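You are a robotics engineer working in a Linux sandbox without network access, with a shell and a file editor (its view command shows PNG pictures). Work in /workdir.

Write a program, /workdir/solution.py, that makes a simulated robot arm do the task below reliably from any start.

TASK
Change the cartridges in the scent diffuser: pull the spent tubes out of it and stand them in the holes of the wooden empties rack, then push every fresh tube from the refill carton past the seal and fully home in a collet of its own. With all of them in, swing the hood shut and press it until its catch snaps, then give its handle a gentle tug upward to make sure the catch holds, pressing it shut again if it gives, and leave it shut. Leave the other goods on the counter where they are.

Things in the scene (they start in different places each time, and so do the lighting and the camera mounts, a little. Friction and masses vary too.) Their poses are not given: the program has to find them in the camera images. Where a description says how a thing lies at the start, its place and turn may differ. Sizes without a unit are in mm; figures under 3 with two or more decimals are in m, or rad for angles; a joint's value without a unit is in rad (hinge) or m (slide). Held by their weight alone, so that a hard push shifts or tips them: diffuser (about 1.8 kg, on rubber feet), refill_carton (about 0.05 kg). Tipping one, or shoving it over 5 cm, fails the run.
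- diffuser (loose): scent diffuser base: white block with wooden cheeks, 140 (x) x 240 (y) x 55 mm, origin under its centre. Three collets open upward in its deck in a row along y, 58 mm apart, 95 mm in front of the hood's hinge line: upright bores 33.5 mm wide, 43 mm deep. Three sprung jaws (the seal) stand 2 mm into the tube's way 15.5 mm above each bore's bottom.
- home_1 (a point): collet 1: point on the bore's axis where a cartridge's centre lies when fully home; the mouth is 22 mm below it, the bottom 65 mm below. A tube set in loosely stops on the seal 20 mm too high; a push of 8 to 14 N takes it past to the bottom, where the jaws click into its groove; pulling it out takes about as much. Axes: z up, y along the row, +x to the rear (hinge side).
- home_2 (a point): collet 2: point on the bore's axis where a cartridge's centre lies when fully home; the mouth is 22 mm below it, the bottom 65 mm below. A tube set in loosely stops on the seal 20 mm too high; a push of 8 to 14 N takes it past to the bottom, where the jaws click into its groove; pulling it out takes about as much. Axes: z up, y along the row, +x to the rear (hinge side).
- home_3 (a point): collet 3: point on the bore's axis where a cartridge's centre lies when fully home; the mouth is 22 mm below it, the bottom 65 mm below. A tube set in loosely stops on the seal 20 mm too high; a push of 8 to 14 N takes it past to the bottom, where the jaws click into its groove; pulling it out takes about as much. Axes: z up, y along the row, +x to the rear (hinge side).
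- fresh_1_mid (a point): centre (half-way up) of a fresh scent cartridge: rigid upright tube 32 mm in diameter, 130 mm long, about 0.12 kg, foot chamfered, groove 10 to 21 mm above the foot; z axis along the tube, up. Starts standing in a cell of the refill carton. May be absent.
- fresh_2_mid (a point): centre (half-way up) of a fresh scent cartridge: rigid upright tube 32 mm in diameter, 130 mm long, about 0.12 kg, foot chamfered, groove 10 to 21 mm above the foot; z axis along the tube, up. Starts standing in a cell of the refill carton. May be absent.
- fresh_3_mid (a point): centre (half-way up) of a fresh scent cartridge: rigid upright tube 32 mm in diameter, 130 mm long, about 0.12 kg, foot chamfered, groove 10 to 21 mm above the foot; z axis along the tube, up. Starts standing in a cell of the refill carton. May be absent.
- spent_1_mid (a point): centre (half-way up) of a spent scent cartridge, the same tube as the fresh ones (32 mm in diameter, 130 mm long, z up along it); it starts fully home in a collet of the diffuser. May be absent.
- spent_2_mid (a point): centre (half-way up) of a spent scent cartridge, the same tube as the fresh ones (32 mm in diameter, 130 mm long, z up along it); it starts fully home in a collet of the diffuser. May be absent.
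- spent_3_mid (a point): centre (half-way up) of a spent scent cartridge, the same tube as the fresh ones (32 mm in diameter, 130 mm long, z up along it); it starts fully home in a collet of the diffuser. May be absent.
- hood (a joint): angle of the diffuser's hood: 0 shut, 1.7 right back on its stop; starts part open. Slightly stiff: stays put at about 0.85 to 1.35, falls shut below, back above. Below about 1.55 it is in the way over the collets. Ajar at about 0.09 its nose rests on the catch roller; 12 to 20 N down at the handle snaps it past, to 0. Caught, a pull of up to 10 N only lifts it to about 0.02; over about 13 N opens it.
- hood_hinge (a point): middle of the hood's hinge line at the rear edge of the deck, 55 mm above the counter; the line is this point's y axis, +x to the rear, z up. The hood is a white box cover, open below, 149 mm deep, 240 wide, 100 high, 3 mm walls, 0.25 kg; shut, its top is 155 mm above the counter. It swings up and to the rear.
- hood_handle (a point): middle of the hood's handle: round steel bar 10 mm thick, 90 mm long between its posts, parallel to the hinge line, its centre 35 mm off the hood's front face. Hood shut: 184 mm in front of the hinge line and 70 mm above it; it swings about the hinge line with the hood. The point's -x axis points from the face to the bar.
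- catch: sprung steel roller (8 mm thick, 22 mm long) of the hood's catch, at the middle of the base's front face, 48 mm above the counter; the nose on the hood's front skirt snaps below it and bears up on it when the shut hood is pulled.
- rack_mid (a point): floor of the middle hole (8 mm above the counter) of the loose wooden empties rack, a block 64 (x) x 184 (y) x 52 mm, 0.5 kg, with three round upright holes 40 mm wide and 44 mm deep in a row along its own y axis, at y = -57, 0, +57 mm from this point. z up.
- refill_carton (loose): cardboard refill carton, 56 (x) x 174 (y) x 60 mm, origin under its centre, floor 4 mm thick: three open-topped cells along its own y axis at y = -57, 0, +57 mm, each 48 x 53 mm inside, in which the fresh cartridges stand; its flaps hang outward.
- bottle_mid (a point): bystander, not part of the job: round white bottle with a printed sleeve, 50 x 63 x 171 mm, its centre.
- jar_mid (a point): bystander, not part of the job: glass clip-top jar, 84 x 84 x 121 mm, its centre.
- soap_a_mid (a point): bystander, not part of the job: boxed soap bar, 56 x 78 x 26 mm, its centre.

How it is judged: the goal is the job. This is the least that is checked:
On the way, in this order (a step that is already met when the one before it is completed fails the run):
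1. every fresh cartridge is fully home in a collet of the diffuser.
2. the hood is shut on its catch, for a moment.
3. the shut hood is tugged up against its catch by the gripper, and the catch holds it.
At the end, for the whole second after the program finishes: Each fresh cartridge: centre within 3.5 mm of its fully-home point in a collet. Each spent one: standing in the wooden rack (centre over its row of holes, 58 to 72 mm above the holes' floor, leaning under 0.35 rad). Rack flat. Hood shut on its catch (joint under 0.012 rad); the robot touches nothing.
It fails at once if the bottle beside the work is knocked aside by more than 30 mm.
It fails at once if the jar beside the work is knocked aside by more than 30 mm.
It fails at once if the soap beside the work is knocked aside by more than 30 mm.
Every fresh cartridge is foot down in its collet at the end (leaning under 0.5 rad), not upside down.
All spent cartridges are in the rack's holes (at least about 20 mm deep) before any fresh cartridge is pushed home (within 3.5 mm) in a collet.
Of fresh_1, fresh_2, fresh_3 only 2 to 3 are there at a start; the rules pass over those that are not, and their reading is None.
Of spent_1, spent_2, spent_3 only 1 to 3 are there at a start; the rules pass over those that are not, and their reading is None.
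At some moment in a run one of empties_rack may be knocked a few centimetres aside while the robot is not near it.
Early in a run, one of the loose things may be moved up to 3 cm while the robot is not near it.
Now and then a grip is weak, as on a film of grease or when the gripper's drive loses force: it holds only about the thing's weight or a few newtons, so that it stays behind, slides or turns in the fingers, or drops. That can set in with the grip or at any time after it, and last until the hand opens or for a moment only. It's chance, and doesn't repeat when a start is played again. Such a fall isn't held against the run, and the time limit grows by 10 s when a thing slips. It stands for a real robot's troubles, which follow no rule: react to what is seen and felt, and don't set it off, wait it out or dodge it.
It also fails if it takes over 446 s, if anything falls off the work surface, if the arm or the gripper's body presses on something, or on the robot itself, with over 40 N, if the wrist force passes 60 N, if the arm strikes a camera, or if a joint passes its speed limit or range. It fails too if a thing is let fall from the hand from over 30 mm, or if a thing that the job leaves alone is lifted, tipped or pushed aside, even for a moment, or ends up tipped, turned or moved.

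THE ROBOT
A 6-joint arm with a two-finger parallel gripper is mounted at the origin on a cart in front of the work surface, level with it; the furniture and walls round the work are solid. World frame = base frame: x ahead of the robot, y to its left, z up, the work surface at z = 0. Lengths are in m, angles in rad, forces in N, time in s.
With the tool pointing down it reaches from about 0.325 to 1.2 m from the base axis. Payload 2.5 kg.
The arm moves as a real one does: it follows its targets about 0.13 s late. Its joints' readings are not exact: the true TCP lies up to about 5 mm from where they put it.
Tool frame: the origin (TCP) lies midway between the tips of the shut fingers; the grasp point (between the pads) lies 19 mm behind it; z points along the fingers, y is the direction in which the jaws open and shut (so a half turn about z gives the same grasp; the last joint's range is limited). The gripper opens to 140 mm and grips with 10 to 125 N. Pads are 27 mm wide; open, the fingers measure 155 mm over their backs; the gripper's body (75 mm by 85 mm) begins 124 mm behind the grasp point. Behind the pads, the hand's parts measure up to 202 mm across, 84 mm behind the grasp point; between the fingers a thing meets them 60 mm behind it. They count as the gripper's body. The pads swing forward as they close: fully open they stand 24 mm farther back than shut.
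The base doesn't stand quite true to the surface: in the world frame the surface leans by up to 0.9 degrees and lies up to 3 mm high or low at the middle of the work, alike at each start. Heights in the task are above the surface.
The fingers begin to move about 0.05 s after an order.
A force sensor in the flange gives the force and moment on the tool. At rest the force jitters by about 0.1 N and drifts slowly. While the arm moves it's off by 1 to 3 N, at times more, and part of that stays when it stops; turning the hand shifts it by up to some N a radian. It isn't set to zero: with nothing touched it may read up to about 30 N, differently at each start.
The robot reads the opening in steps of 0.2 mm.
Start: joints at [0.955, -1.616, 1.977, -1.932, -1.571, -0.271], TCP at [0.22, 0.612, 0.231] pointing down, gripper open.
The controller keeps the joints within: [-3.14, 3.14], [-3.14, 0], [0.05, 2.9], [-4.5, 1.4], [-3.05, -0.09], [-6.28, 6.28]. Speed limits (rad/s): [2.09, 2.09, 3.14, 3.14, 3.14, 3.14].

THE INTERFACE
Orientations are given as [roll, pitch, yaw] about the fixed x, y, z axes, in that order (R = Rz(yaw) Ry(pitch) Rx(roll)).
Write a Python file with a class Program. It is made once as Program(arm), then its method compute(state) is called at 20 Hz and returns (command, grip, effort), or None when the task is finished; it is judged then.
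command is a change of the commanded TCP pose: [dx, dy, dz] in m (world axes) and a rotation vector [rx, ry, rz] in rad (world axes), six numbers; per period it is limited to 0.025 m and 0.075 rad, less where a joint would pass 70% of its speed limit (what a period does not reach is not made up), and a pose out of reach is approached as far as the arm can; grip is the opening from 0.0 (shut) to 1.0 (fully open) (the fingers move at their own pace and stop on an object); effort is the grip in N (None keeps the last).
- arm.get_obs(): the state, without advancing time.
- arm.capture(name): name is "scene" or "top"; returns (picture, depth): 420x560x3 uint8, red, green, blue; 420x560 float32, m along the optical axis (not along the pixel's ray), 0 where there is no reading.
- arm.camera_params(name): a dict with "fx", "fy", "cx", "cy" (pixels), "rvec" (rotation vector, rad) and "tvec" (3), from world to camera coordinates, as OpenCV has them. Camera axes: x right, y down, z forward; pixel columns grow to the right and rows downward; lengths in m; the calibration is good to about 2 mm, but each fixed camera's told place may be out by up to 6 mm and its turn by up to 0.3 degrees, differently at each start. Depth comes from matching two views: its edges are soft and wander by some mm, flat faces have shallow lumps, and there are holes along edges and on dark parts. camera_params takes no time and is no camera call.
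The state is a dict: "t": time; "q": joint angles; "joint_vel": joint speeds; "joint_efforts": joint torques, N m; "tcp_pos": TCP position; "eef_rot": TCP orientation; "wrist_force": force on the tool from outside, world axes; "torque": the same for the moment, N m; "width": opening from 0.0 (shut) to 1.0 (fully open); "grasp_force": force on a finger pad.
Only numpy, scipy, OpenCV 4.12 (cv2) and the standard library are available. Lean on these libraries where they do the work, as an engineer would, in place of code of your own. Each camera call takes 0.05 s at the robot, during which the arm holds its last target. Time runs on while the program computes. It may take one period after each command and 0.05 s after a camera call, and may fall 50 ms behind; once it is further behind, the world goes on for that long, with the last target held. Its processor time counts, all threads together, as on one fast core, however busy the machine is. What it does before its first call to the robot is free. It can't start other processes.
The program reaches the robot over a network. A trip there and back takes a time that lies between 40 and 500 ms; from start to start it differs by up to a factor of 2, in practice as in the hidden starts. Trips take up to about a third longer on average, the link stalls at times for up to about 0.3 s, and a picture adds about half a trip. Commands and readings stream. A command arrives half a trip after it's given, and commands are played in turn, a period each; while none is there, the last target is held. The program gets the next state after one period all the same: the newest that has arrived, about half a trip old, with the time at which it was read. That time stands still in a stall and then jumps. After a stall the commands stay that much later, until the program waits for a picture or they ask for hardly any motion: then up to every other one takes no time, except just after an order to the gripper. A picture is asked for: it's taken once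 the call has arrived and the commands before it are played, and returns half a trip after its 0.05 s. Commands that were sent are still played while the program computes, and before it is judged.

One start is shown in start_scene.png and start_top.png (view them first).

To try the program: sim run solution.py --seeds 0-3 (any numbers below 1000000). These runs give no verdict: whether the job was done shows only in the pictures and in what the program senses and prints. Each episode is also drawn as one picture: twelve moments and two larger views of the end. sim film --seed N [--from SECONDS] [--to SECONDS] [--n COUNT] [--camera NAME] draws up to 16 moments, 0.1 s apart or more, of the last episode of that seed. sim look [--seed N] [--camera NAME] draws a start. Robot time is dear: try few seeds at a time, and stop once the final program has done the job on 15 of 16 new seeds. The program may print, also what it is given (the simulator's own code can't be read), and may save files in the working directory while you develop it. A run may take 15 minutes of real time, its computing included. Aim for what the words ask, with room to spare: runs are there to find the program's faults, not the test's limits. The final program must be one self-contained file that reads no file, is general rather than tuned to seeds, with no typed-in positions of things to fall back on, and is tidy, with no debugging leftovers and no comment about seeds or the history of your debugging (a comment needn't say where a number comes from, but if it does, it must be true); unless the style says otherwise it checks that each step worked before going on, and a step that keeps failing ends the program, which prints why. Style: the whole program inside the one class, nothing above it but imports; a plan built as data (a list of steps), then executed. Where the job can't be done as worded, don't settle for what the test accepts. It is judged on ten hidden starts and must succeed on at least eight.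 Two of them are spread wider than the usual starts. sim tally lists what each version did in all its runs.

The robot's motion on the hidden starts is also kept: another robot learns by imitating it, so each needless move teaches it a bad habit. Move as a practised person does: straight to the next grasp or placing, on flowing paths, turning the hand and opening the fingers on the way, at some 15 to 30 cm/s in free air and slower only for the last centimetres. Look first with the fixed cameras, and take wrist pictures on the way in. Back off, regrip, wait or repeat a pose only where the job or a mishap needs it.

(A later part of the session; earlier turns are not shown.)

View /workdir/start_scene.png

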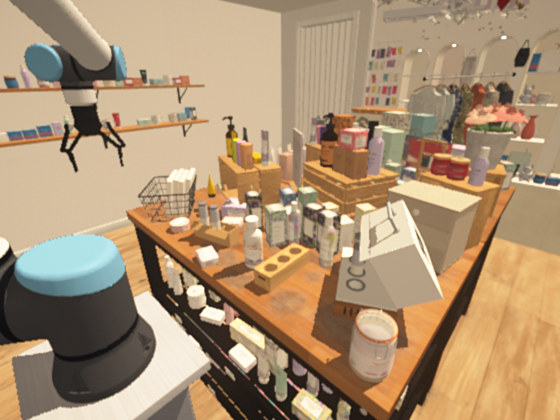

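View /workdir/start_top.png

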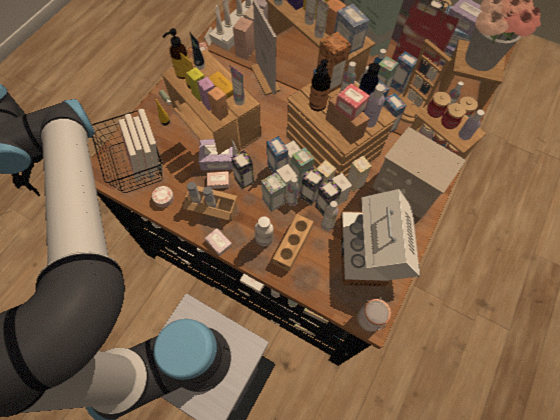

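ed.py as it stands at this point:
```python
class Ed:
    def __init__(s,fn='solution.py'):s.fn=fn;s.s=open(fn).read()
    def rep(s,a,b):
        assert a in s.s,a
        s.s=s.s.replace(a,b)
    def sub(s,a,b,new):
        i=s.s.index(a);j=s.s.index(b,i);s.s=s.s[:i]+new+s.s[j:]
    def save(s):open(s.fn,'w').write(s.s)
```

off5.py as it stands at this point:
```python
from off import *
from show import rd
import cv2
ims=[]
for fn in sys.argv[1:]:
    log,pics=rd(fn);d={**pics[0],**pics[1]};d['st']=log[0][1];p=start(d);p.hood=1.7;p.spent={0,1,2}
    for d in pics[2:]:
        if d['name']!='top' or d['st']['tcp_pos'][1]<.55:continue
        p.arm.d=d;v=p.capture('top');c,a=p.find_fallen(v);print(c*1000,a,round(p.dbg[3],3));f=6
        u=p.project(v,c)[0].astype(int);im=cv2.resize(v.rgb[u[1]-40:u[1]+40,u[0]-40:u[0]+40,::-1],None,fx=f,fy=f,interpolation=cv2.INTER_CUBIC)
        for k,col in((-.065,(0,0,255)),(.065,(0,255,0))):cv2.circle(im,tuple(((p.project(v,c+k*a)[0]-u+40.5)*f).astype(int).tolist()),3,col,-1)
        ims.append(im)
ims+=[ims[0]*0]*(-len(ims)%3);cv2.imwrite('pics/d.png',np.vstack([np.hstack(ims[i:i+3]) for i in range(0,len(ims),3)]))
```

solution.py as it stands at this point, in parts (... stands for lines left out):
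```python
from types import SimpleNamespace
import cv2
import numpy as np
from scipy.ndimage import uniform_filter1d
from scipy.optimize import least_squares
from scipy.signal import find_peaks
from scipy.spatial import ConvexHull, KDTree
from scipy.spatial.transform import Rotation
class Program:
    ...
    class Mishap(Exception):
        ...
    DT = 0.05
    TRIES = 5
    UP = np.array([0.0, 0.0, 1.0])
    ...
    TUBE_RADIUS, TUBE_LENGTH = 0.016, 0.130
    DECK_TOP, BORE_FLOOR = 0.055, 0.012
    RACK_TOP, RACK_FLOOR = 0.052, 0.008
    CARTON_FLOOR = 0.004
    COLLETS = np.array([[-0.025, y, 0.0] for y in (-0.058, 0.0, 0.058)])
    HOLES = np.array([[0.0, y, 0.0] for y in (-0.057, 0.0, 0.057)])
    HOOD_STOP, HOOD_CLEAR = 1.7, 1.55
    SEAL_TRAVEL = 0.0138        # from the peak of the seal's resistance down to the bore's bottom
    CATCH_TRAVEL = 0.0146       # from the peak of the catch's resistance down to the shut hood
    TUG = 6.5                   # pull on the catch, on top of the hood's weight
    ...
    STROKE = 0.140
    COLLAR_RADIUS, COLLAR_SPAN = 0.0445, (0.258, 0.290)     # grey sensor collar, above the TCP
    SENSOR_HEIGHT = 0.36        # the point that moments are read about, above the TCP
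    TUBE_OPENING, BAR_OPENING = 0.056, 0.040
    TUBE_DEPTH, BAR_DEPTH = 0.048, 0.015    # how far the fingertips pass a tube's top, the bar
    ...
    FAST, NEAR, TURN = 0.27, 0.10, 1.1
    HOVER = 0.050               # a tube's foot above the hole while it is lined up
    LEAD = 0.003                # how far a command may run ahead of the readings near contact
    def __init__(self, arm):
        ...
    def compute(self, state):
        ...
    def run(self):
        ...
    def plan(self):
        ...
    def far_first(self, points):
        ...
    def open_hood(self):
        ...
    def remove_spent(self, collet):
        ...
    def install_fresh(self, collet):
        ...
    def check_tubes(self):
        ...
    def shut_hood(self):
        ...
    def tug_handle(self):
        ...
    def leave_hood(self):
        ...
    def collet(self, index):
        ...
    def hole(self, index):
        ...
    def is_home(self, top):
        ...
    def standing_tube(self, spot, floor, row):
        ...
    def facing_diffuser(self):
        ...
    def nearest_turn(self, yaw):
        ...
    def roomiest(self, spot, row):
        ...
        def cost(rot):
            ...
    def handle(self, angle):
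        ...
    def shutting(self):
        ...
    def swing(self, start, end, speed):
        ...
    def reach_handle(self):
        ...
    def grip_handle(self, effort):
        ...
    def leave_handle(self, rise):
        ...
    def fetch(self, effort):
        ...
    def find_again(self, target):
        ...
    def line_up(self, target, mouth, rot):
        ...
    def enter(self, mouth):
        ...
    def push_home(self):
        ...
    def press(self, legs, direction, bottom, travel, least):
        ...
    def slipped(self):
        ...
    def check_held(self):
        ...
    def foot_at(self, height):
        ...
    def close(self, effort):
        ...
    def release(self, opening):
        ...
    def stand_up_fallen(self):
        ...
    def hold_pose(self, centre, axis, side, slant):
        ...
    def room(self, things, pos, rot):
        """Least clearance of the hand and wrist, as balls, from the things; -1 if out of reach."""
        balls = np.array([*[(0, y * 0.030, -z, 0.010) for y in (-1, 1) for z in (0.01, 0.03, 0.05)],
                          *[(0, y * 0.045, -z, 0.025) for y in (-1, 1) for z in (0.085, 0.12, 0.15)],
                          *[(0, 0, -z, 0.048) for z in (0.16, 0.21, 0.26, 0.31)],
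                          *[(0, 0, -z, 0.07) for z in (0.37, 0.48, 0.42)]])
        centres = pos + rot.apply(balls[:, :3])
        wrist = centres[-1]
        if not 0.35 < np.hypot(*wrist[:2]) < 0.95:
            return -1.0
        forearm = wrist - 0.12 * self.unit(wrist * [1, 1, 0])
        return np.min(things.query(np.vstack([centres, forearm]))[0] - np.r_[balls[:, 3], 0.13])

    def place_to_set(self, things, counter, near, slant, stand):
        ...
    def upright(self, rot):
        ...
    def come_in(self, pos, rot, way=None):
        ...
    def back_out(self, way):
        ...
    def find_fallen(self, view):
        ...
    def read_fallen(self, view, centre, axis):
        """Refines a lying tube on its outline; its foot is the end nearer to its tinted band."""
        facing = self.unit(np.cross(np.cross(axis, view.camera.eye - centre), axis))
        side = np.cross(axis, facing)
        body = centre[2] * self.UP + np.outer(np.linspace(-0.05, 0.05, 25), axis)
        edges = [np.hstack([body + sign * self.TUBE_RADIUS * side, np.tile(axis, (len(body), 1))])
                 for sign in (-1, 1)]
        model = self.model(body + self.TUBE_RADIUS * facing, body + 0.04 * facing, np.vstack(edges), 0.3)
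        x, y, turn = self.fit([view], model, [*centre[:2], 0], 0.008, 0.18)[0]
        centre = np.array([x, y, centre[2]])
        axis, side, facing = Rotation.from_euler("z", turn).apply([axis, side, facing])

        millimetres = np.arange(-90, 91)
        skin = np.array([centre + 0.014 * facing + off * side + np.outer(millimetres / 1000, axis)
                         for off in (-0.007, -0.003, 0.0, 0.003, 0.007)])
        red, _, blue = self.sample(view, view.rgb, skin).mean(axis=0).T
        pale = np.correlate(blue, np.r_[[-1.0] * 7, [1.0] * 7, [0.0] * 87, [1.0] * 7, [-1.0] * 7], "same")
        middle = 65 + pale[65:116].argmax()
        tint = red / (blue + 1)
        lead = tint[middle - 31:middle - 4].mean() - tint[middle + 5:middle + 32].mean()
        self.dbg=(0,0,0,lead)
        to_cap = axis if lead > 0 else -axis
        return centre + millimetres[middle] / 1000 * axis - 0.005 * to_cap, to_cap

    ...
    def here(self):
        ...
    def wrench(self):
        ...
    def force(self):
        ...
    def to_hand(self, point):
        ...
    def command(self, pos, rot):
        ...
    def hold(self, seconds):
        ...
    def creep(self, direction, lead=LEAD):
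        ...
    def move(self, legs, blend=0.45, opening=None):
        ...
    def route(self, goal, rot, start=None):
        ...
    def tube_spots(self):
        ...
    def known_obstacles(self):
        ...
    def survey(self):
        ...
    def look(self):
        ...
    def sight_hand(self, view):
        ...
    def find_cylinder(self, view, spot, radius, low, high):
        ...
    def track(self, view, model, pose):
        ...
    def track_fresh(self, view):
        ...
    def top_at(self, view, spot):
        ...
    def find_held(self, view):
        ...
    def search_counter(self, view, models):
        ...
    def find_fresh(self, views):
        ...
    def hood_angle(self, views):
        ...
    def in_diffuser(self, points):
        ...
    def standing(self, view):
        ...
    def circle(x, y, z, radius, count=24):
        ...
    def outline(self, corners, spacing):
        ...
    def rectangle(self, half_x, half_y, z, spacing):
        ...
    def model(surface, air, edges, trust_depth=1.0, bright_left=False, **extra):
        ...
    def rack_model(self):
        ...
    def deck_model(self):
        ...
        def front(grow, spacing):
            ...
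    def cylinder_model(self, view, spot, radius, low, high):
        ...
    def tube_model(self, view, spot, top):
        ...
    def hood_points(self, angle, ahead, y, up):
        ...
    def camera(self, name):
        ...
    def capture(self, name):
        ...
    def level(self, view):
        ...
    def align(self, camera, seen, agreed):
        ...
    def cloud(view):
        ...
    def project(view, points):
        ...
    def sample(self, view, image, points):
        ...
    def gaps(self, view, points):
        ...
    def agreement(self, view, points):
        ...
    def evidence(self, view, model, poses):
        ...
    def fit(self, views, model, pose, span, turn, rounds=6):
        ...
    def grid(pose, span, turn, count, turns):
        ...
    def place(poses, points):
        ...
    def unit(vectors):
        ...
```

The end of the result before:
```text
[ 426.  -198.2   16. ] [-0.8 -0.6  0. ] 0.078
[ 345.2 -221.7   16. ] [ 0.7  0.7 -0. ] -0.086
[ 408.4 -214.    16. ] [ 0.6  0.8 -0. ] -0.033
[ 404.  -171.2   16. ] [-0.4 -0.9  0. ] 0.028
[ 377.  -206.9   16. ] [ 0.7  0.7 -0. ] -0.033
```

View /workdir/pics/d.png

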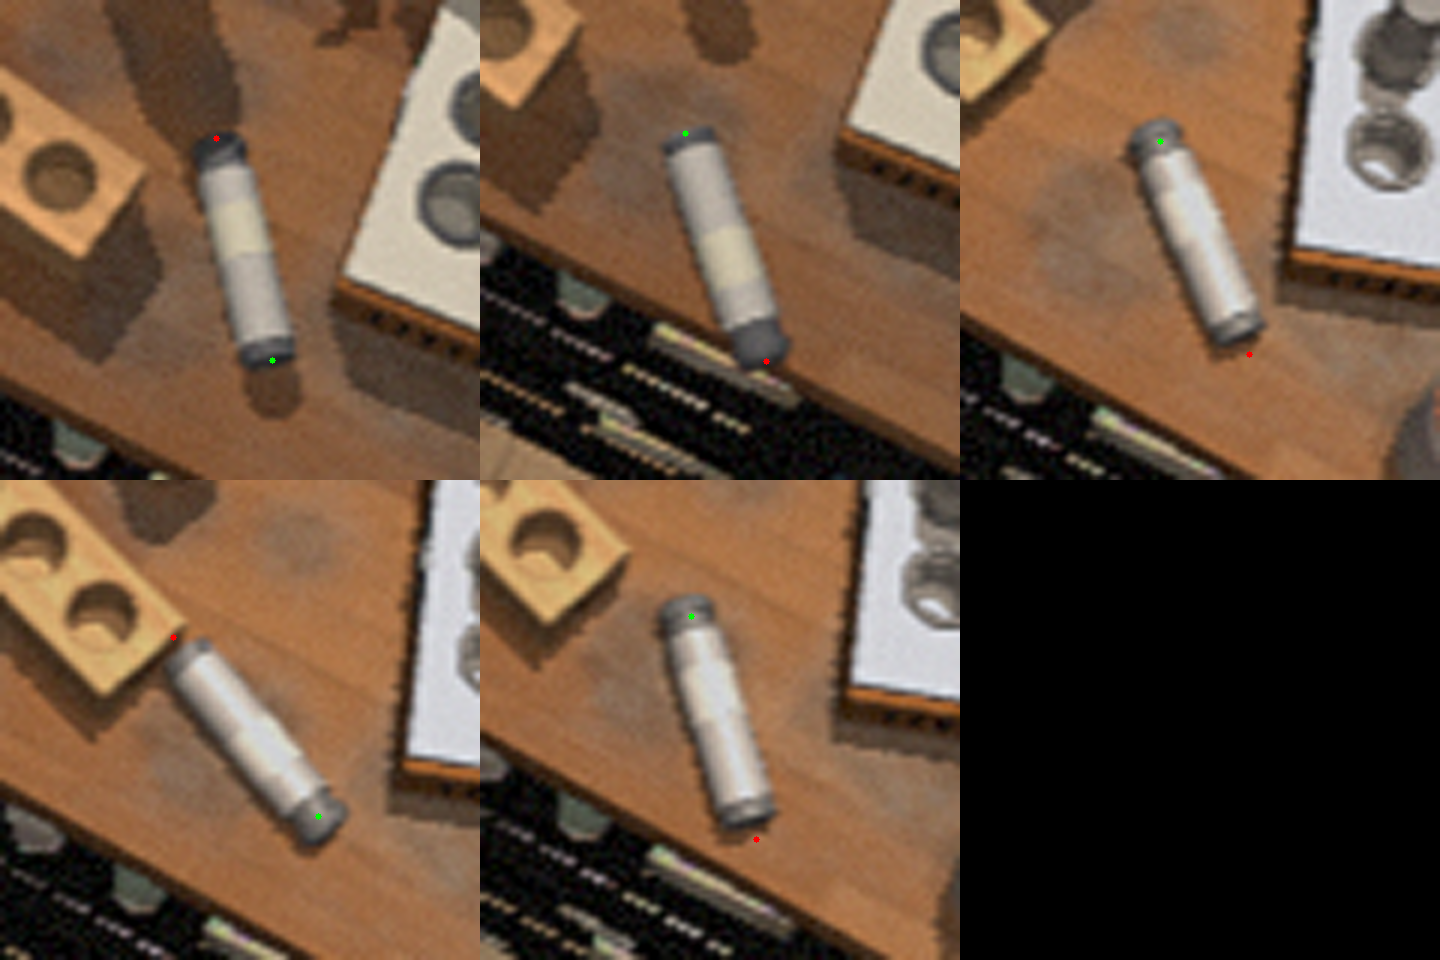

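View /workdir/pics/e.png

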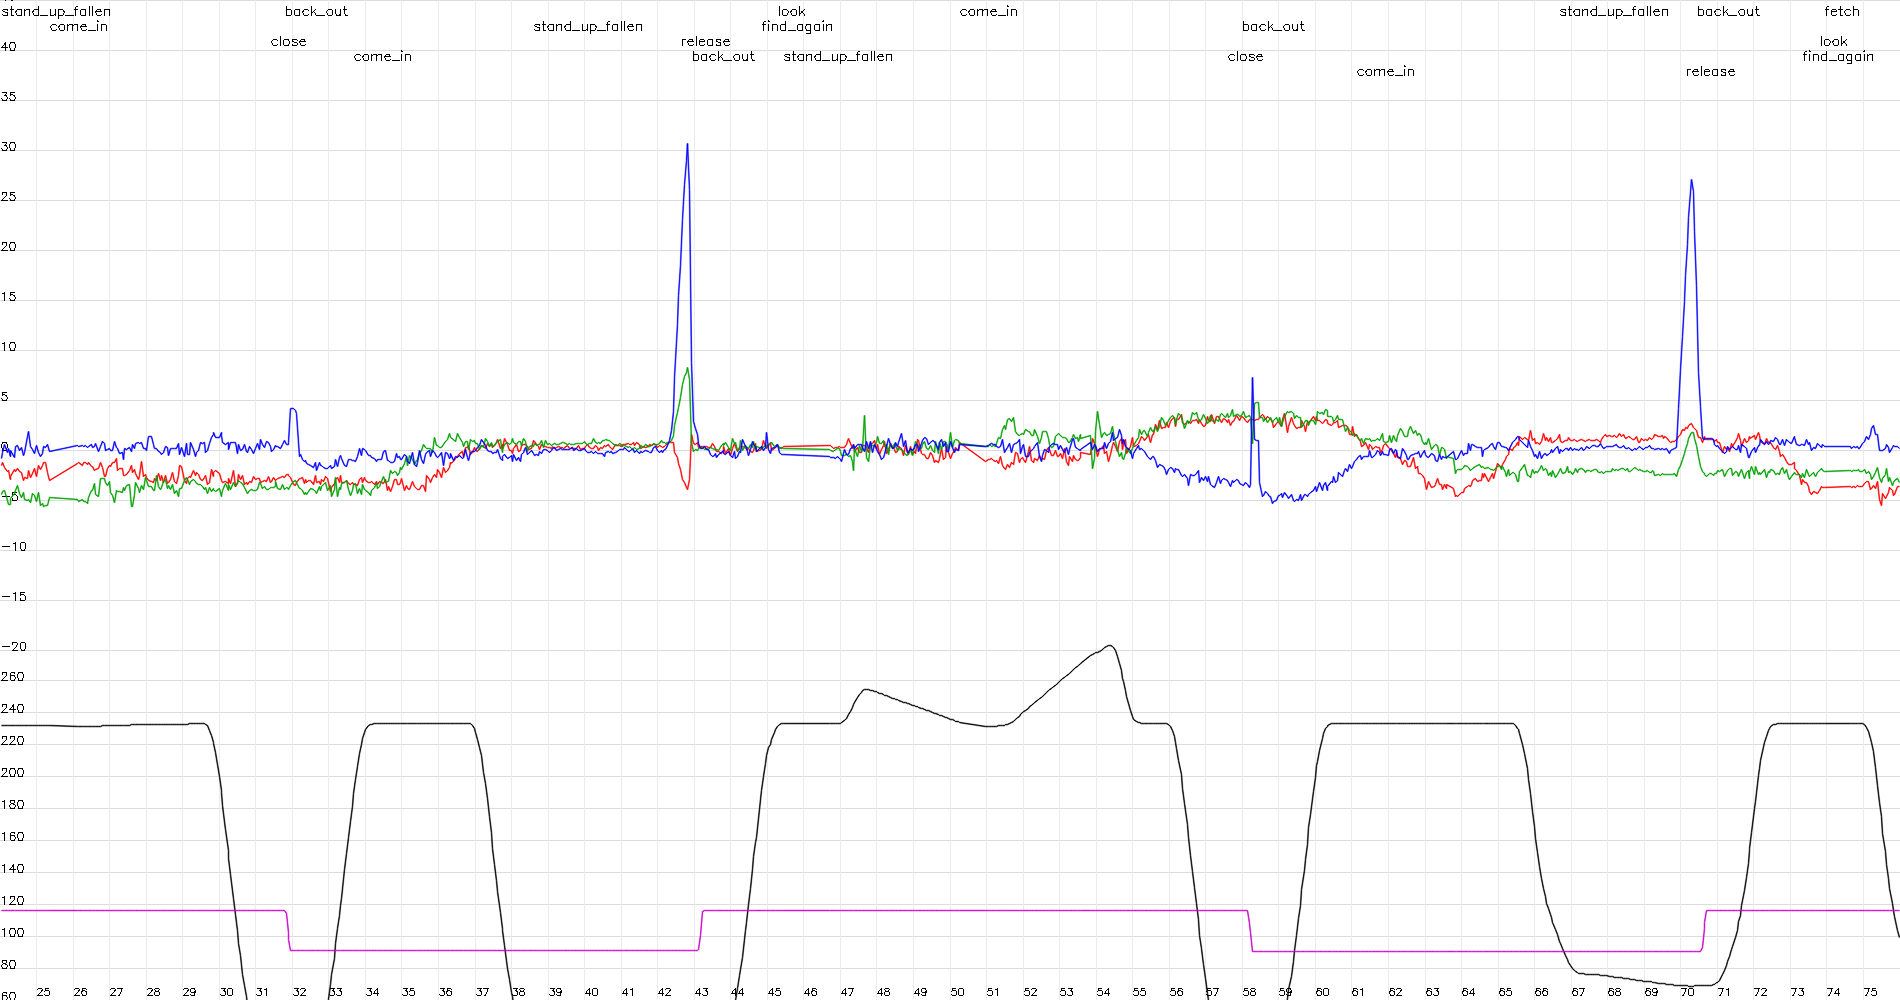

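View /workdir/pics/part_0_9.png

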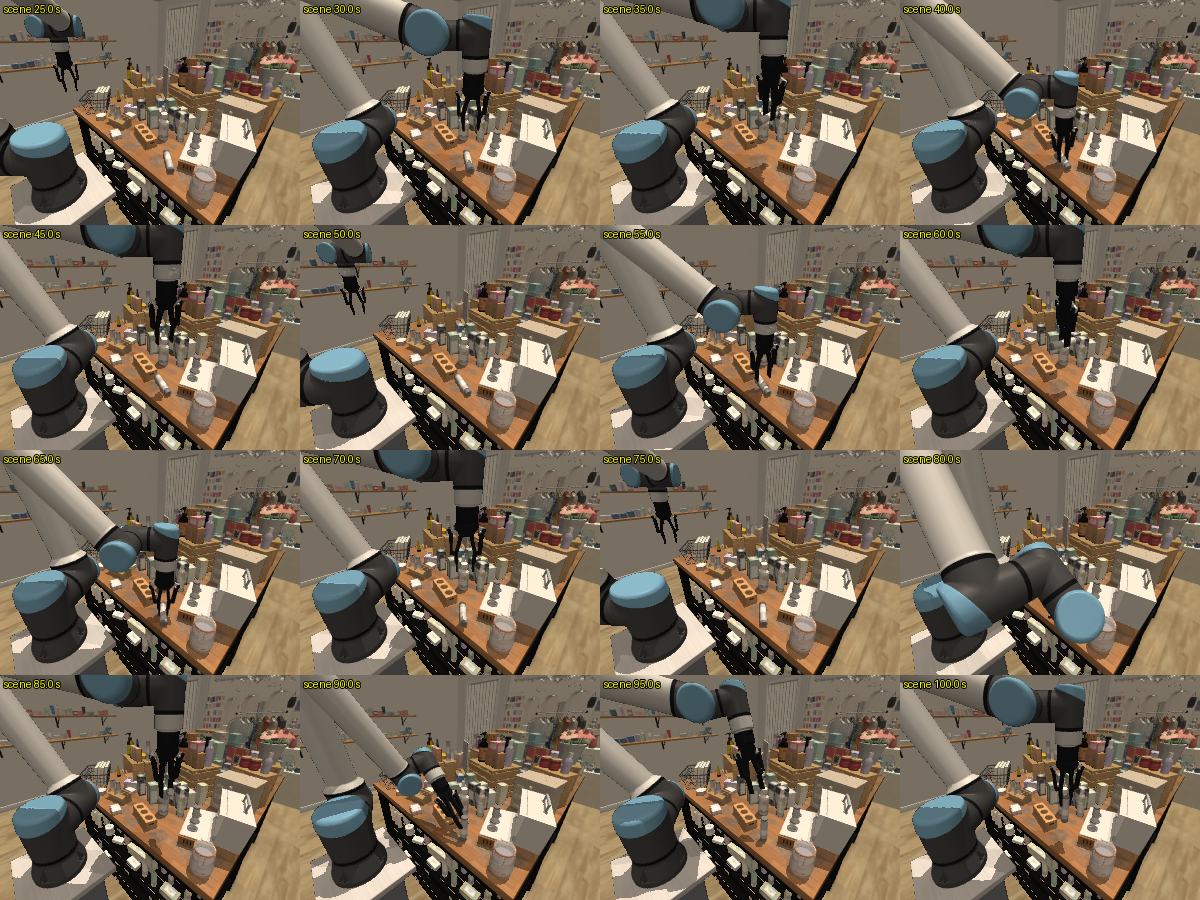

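```bash
cd /workdir; python3 - <<'E'
from ed import Ed
e=Ed()
e.rep("its foot is the end nearer to its tinted band.","its foot has the longer dark end and the label.")
e.sub("        millimetres = np.arange(-90, 91)","        to_cap = axis if",'''        millimetres = np.arange(-120, 121)
        skin = np.array([centre + 0.015 * facing + off * side + np.outer(millimetres / 1000, axis)
                         for off in (-0.006, -0.003, 0.0, 0.003, 0.006)])
        colours = self.sample(view, view.rgb, skin).mean(axis=0) + 1
        pale = np.correlate(colours[:, 2], np.repeat([-1.0, 1, 0, 1, -1], [7, 7, 87, 7, 7]), "same")
        middle = 95 + pale[95:146].argmax()
        tints = colours / colours.sum(axis=1, keepdims=True)
        halves = np.array([tints[middle::-1][:85], tints[middle:][:85]])
        plain = halves[:, 36:45].mean(axis=(0, 1))
        label = np.linalg.norm(halves[:, 6:30].mean(axis=1) - plain, axis=1)
        dark_end = (np.linalg.norm(halves[:, 50:] - plain, axis=2) < 0.08).sum(axis=1)
        sight = view.camera.eye - centre
        end_face = 28 * (sight @ axis) / (sight @ facing)
        lead = (label[0] - label[1]) / 0.012 + np.clip((dark_end[0] - dark_end[1] + end_face) / 10, -1, 1)
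        self.dbg=(0,0,0,lead,label*1000,dark_end,end_face)
''')
e.rep("""        if not 0.35 < np.hypot(*wrist[:2]) < 0.95:
""","""        if (not 0.35 < np.hypot(*wrist[:2]) < 0.95
                or np.linalg.norm((wrist - self.cameras["scene"].eye)[:2]) < 0.30):
""")
e.rep("-1 if out of reach","-1 if the wrist can't go there")
e.save()
E
sed -i 's/round(p.dbg\[3\],3)/p.dbg[3:]/' off5.py; python3 off5.py data/run_1840.pkl data/run_5327.pkl; sim run dev.py --seeds 12-17
```

```text
[ 425.3 -198.8   16. ] [-0.8 -0.6  0. ] (np.float64(2.529817659864083), array([19.3,  1. ]), array([20, 16]), np.float64(7.5333626630175905))
[ 344.5 -222.4   16. ] [ 0.7  0.7 -0. ] (np.float64(-2.6441689179301804), array([ 0.6, 20.4]), array([11, 28]), np.float64(5.590406078873274))
[ 415.5 -205.6   16. ] [-0.6 -0.8  0. ] (np.float64(1.5590249572198176), array([9.2, 1.2]), array([18, 15]), np.float64(5.947725393702593))
[ 400.5 -179.4   16. ] [ 0.4  0.9 -0. ] (np.float64(-1.601067563632089), array([1.3, 8.5]), array([ 8, 25]), np.float64(4.596388923108316))
[ 383.5 -200.7   16. ] [-0.7 -0.7  0. ] (np.float64(1.7996688851581035), array([12.6,  3. ]), array([20, 14]), np.float64(6.21737451664758))
seed 12: ran (70.78 s, 2.09 s of it while the program computed)
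  peaks (forces smoothed over 0.04 s; joint_speed as a share of its limit): {'wrist_N': 21.59, 'joint_speed': 0.34}
  printed:
    /workdir/data/run_6106.pkl
    6.1 look hood 1.12 hand [2.5 0.8] d [0. 0. 0.] r [0. 0. 0.] [None, None, 141]
    10.0 look hood 1.70 hand [2.6 1. ] d [0. 0. 0.] r [0. 0. 0.] [None, None, 142]
    16.4 look hood 1.69 hand [-0.7  2.7] d [0. 0. 0.] r [ 21.6  28.7 -13.6] [None, None, None]
    18.7 look hood 1.70 hand [-0.2  0.7] d [0. 0. 0.] r [0. 0. 0.] [None, None, None]
       held [-0.2 -1.1] reach 82>82 raw 82 sc 1.16 [-0.6 -2. ]
       enter 1.8s peak 0.4 [0.1 0.3 0.1] moved [0. 0.]
    28.4 look hood 1.71 hand [2.4 0.5] d [0. 0. 0.] r [0. 0. 0.] [None, None, 149]
       held [1.8 1.7] reach 82>82 raw 82 sc 1.32 [2.3 2.1]
       enter 1.8s peak 0.5 [-0.2  0.1  0. ] moved [0. 0.]
       press 2.2s peak 5.4 at 14.2, end 0.4 [-0.4  0.3  1. ]
    39.2 look hood 1.70 hand [1.9 0.5] d [0. 0. 0.] r [0. 0. 0.] [None, None, None]
       held [ 1.1 -0.2] reach 82>82 raw 80 sc 1.35 [ 1.3 -0.2]
       enter 1.8s peak 4.9 [-0.9 -1.4 -0.1] moved [0. 0.]
       press 2.2s peak 6.0 at 14.8, end 1.0 [-1.  -1.1  0.3]
    50.6 look hood 1.69 hand [1.8 0.2] d [0. 0. 0.] r [0. 0. 0.] [132, None, None]
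       held [2.1 1.7] reach 82>82 raw 77 sc 1.44 [2.5 2. ]
       enter 1.8s peak 1.5 [-0.3 -0.4  0.1] moved [0. 0.]
       press 2.1s peak 6.9 at 15.0, end 1.2 [-0.9  0.3  0.4]
    58.0 look hood 1.69 hand [2.6 1.4] d [0. 0. 0.] r [0. 0. 0.] [143, 142, 142]
       press 2.2s peak 16.4 at 12.8, end -1.8 [-0.  -4.4 -6.6]
       tug 3.8s lag 0.44 [ 4.6 -0.5  0.4  0.8  0.8  0.9  0.9  1.2  1.1  5.   7.6  8.9  7.6] rise 3.8
    69.3 look hood 0.01 hand [1.3 0.7] d [0. 0. 0.] r [0. 0. 0.] [155, 155, 155]
    done: cartridges changed, hood shut, catch tested
seed 13: ran (59.33 s, 1.82 s of it while the program computed)
  peaks (forces smoothed over 0.04 s; joint_speed as a share of its limit): {'wrist_N': 23.22, 'joint_speed': 0.32}
  printed:
    /workdir/data/run_1597.pkl
    6.3 look hood 1.31 hand [1.9 0.4] d [0. 0. 0.] r [0. 0. 0.] [None, None, 143]
    10.0 look hood 1.69 hand [1.8 1. ] d [0. 0. 0.] r [0. 0. 0.] [None, None, 142]
    15.1 look hood 1.69 hand [-0.4  1.4] d [0. 0. 0.] r [0. 0. 0.] [None, None, None]
       held [-1.9 -0.8] reach 82>82 raw 81 sc 1.26 [-2.4 -1.2]
       enter 1.8s peak 0.6 [ 0.  -0.3 -0.1] moved [0. 0.]
    25.9 look hood 1.69 hand [ 0.6 -1.1] d [0. 0. 0.] r [0. 0. 0.] [None, None, 124]
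       held [ 1.  -0.7] reach 82>82 raw 85 sc 1.24 [ 1.2 -0.6]
       enter 1.8s peak 5.1 [-1.9  0.6  1. ] moved [0. 0.]
       press 2.0s peak 7.0 at 17.1, end 3.3 [-1.3 -0.1 -2.1]
    38.8 look hood 1.69 hand [0.1 0.6] d [0. 0. 0.] r [0. 0. 0.] [None, 126, None]
       held [-0.1  0.7] reach 82>82 raw 77 sc 1.18 [-0.1  0.7]
       enter 1.9s peak 4.2 [-3.6  1.6  9.3] moved [0. 0.]
       press 2.2s peak 7.8 at 14.0, end 0.2 [-4.6  1.9  1.1]
    46.4 look hood 1.69 hand [2.2 0.2] d [0. 0. 0.] r [0. 0. 0.] [None, 142, 143]
       press 2.3s peak 15.3 at 12.1, end -2.5 [-2.3 -2.1 -3. ]
       tug 4.0s lag 0.43 [ 2.8 -0.4  0.8  0.8  0.8  1.   1.1  1.5  1.4  2.9  5.5  7.6  8.3  3.8] rise 4.1
    57.8 look hood 0.01 hand [ 0.9 -1. ] d [0. 0. 0.] r [0. 0. 0.] [157, 156, 155]
    done: cartridges changed, hood shut, catch tested
seed 14: ran (102.74 s, 2.32 s of it while the program computed)
  peaks (forces smoothed over 0.04 s; joint_speed as a share of its limit): {'wrist_N': 17.87, 'joint_speed': 0.39}
  printed:
    /workdir/data/run_9583.pkl
    6.7 look hood 1.20 hand [ 0.4 -5.5] d [0. 0. 0.] r [0. 0. 0.] [142, 142, 142]
    10.7 look hood 1.69 hand [-0.3 -4.9] d [0. 0. 0.] r [0. 0. 0.] [143, 142, 142]
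    17.8 look hood 1.69 hand [ 2.5 -8. ] d [0. 0. 0.] r [0. 0. 0.] [None, 141, 143]
       held [-0.3  0.4] reach 82>82 raw 85 sc 1.13 [0.1 1.2]
       enter 2.3s peak 0.9 [0.2 0.4 0.3] moved [0. 0.]
    30.7 look hood 1.69 hand [ 2.7 -6.3] d [0. 0. 0.] r [  7.3 -26.6  40.6] [None, None, 142]
    32.9 look hood 1.69 hand [ 2.5 -9. ] d [0. 0. 0.] r [0. 0. 0.] [None, None, 141]
       held [-3.2  1.3] reach 82>82 raw 84 sc 1.38 [-2.2  3.6]
       enter 2.3s peak 0.8 [-0.4 -0.1  0.5] moved [0. 0.]
    45.8 look hood 1.69 hand [-0.5 -5.2] d [0. 0. 0.] r [0. 0. 0.] [None, None, None]
       held [-3.4  0.6] reach 82>82 raw 84 sc 1.32 [-3.   1.8]
       enter 2.1s peak 0.9 [ 0.2  0.6 -0.1] moved [0. 0.]
    56.5 look hood 1.68 hand [ 0.4 -6.2] d [0. 0. 0.] r [0. 0. 0.] [None, None, 158]
       held [0.  2.9] reach 82>91 raw 91 sc 1.37 [0.4 3.3]
       enter 2.2s peak 0.5 [ 0.  -0.2 -0.1] moved [0. 0.]
       press 3.5s peak 8.2 at 5.8, end -8.0 [-2.1  2.8  3.3]
    69.2 look hood 1.67 hand [ 0.3 -5.6] d [0. 0. 0.] r [0. 0. 0.] [None, 155, None]
       held [1.4 1.7] reach 82>82 raw 83 sc 1.38 [1.8 2. ]
       enter 2.1s peak 0.6 [-0.1  0.   0.2] moved [0. 0.]
       press 2.2s peak 7.4 at 14.4, end 0.6 [-1.5  0.7  1.5]
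    80.8 look hood 1.69 hand [ 0.6 -5.8] d [0. 0. 0.] r [0. 0. 0.] [124, None, None]
       held [ 3.3 -1.6] reach 82>82 raw 81 sc 1.33 [ 3.7 -1.6]
       enter 2.6s peak 10.4 [ 0.6 -5.1  1.8] moved [0. 0.]
       press 2.4s peak 7.3 at 14.7, end 0.9 [-0.4 -5.9  3.4]
    89.3 look hood 1.67 hand [ 0.2 -5.4] d [0. 0. 0.] r [0. 0. 0.] [143, 141, 143]
       press 2.2s peak 16.8 at 13.5, end -1.1 [ 5.1 -3.2 -7.3]
       tug 4.4s lag 0.51 [ 5.  -0.9  0.1  0.5  0.4  0.5  0.5  0.5  0.8  0.9  2.1  5.   6.8  7.5  7.9] rise 5.1
    101.2 look hood -0.00 hand [ 0.4 -5.1] d [0. 0. 0.] r [0. 0. 0.] [154, 157, 154]
    done: cartridges changed, hood shut, catch tested
seed 15: ran (69.03 s, 1.71 s of it while the program computed)
  peaks (forces smoothed over 0.04 s; joint_speed as a share of its limit): {'wrist_N': 20.69, 'joint_speed': 0.51}
  printed:
    /workdir/data/run_6423.pkl
    6.2 look hood 1.03 hand [0.8 3.3] d [0. 0. 0.] r [0. 0. 0.] [176, 144, 177]
    10.4 look hood 1.70 hand [1.  3.2] d [0. 0. 0.] r [0. 0. 0.] [None, 141, None]
    16.7 look hood 1.70 hand [-0.8  3.6] d [0. 0. 0.] r [0. 0. 0.] [None, None, None]
       held [-6.2  1.6] reach 82>82 raw 80 sc 1.49 [-5.6  2.8]
       enter 2.0s peak 0.8 [-0.3  0.5  0.3] moved [0. 0.]
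    26.4 look hood 1.70 hand [0.4 2.7] d [0. 0. 0.] r [0. 0. 0.] [None, None, 151]
       held [-1.2 -2.9] reach 82>82 raw 82 sc 1.28 [-1.5 -3.2]
       enter 1.9s peak 1.4 [-0.9 -1.6  0.5] moved [0. 0.]
       press 2.1s peak 7.1 at 15.5, end 1.7 [-0.2 -1.5  2.2]
    37.0 look hood 1.70 hand [1.6 1.9] d [0. 0. 0.] r [0. 0. 0.] [None, 123, 141]
       held [0.8 1. ] reach 82>82 raw 82 sc 1.37 [1.  1.1]
       enter 1.9s peak 6.4 [-1.7  0.4  0.9] moved [0. 0.]
       press 2.2s peak 7.0 at 14.8, end 1.0 [-2.4  0.4  1.1]
    48.1 look hood 1.70 hand [1.2 2.9] d [0. 0. 0.] r [0. 0. 0.] [122, 143, 141]
       held [1.2 0.6] reach 82>82 raw 81 sc 1.33 [1.5 0.7]
       enter 2.2s peak 10.0 [-3.  -1.4  0.5] moved [0. 0.]
       press 2.1s peak 6.5 at 15.2, end 1.4 [-4.5 -1.1  1.6]
    56.1 look hood 1.70 hand [1.3 3.5] d [0. 0. 0.] r [0. 0. 0.] [142, 142, 142]
       press 2.2s peak 17.0 at 12.9, end -1.7 [ 4.4 -0.7 -9.1]
       tug 3.9s lag 0.47 [ 6.9 -0.9  0.2  0.3  0.1  0.4  0.6  0.4  0.7  3.   5.6  7.2  7.7  3.7] rise 4.5
    67.5 look hood 0.01 hand [0.8 3.2] d [0. 0. 0.] r [0. 0. 0.] [156, 156, 157]
    done: cartridges changed, hood shut, catch tested
seed 16: ran (86.11 s, 2.02 s of it while the program computed)
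  peaks (forces smoothed over 0.04 s; joint_speed as a share of its limit): {'wrist_N': 20.33, 'joint_speed': 0.47}
  printed:
    /workdir/data/run_3008.pkl
    6.6 look hood 1.23 hand [3.3 2.1] d [0. 0. 0.] r [ -6. -17.  -1.] [141, None, 141]
    10.8 look hood 1.71 hand [3.1 2.3] d [0. 0. 0.] r [0. 0. 0.] [141, None, 139]
    17.4 look hood 1.71 hand [0.3 2.9] d [0. 0. 0.] r [0. 0. 0.] [None, None, 141]
       held [-1.8  1.2] reach 82>82 raw 79 sc 1.22 [-1.2  2.5]
       enter 1.8s peak 0.7 [0.6 0.4 0. ] moved [0. 0.]
    28.8 look hood 1.71 hand [2.3 2.8] d [0. 0. 0.] r [0. 0. 0.] [None, None, None]
       held [-2.9  2.5] reach 82>82 raw 88 sc 1.30 [-1.5  5. ]
       enter 1.8s peak 0.9 [-0.2  0.1  0.6] moved [0. 0.]
    39.0 look hood 1.71 hand [2.8 2.7] d [0. 0. 0.] r [0. 0. 0.] [None, None, 140]
       held [1.4 3. ] reach 82>82 raw 82 sc 1.39 [1.8 3.4]
       enter 1.9s peak 0.9 [-0.9  0.3  2.8] moved [0. 0.]
       press 2.2s peak 7.4 at 14.4, end 0.6 [-1.8  1.   1.5]
    48.6 s, install_fresh: the tube slipped out of the fingers
    49.7 look hood 1.71 hand [2.6 2.4] d [0. 0. 0.] r [0. 0. 0.] [None, None, 142]
    54.9 look hood 1.71 hand [2.1 3.4] d [0. 0. 0.] r [0. 0. 0.] [None, 147, 135]
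       held [1.7 3.4] reach 82>82 raw 84 sc 1.29 [2.2 3.7]
       enter 1.9s peak 0.6 [-0.5 -0.1  0.9] moved [0. 0.]
       press 2.1s peak 6.6 at 14.7, end 0.9 [-1.2  0.9  1.3]
    65.9 look hood 1.71 hand [2.7 2.3] d [0. 0. 0.] r [0. 0. 0.] [143, None, 137]
       held [1.8 1.9] reach 82>82 raw 81 sc 1.40 [2.1 2.1]
       enter 1.9s peak 0.9 [ 0.3 -0.5 -0.1] moved [0. 0.]
       press 2.1s peak 6.9 at 14.5, end 0.7 [-0.9 -0.4  1.8]
    73.4 look hood 1.71 hand [4.  2.2] d [0. 0. 0.] r [0. 0. 0.] [141, 142, 139]
       press 2.1s peak 16.1 at 13.6, end -1.0 [  2.9  -3.7 -10.7]
       tug 3.9s lag 0.46 [ 8.1 -0.4  0.3  0.9  0.6  0.9  0.8  0.6  2.6  4.7  6.3  7.5  7.7] rise 3.8
    84.6 look hood 0.01 hand [2.  2.8] d [0. 0. 0.] r [0. 0. 0.] [154, 155, 155]
    done: cartridges changed, hood shut, catch tested
seed 17: ran (89.31 s, 2.08 s of it while the program computed)
  peaks (forces smoothed over 0.04 s; joint_speed as a share of its limit): {'wrist_N': 20.82, 'joint_speed': 0.32}
  printed:
    /workdir/data/run_3706.pkl
    6.7 look hood 1.23 hand [ 1.1 -2.1] d [0. 0. 0.] r [0. 0. 0.] [142, 141, None]
    10.5 look hood 1.69 hand [ 1.  -1.2] d [0. 0. 0.] r [0. 0. 0.] [141, 143, None]
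    16.1 look hood 1.70 hand [0.8 0.3] d [0. 0. 0.] r [0. 0. 0.] [None, 142, None]
       held [0.2 1. ] reach 82>82 raw 78 sc 1.32 [0.4 1.3]
       enter 2.0s peak 0.5 [ 0.3  1.  -0.3] moved [0. 0.]
    25.7 look hood 1.71 hand [-0.3  0.3] d [0. 0. 0.] r [-15.1 -23.7  37.5] [None, None, None]
    28.4 look hood 1.69 hand [ 0.1 -0.8] d [0. 0. 0.] r [0. 0. 0.] [None, None, None]
       held [-2.   2.2] reach 82>82 raw 80 sc 1.24 [-2.   2.5]
       enter 2.3s peak 1.2 [-0.2 -0.1  0.2] moved [0. 0.]
    40.5 look hood 1.70 hand [ 1.  -2.6] d [0. 0. 0.] r [0. 0. 0.] [None, None, None]
       held [-2.4 -2.9] reach 82>82 raw 83 sc 1.31 [-3.1 -3.3]
       enter 2.1s peak 0.6 [0.3 0.3 0. ] moved [0. 0.]
       press 2.1s peak 6.3 at 15.2, end 1.4 [0.5 0.7 0. ]
    54.1 look hood 1.70 hand [ 0.6 -2.7] d [0. 0. 0.] r [0. 0. 0.] [None, None, 127]
       held [-2.7 -1.3] reach 82>82 raw 86 sc 1.15 [-3.3 -1.6]
       enter 2.4s peak 20.8 [-0.4  3.8  3.4] moved [0. 0.]
       press 2.2s peak 7.8 at 15.6, end 1.8 [0.7 4.9 2.6]
    68.9 look hood 1.69 hand [ 0.6 -1.6] d [0. 0. 0.] r [0. 0. 0.] [148, 121, 141]
       held [-1.  -1.5] reach 82>82 raw 84 sc 1.38 [-1.1 -1.6]
       enter 1.9s peak 0.8 [ 0.4  0.2 -0.3] moved [0. 0.]
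       press 2.0s peak 6.4 at 17.2, end 3.4 [ 1.4  0.7 -1. ]
    76.4 look hood 1.69 hand [ 1.3 -1.3] d [0. 0. 0.] r [0. 0. 0.] [141, 141, 141]
       press 2.2s peak 16.5 at 13.2, end -1.4 [ 4.5 -3.4 -8.1]
       tug 4.0s lag 0.48 [ 5.3 -0.7  0.2  0.5  0.4  0.5  0.7  0.6  0.8  2.7  6.   7.8  8.3  7.4] rise 5.0
    87.8 look hood 0.03 hand [ 0.7 -1.4] d [0. 0. 0.] r [0. 0. 0.] [156, 155, 154]
    done: cartridges changed, hood shut, catch tested
seed 12 drawn, picture: /workdir/pics/film_33_12.png
seed 13 drawn, picture: /workdir/pics/film_33_13.png
seed 14 drawn, picture: /workdir/pics/film_33_14.png
seed 15 drawn, picture: /workdir/pics/film_33_15.png
seed 16 drawn, picture: /workdir/pics/film_33_16.png
seed 17 drawn, picture: /workdir/pics/film_33_17.png
6 run
```

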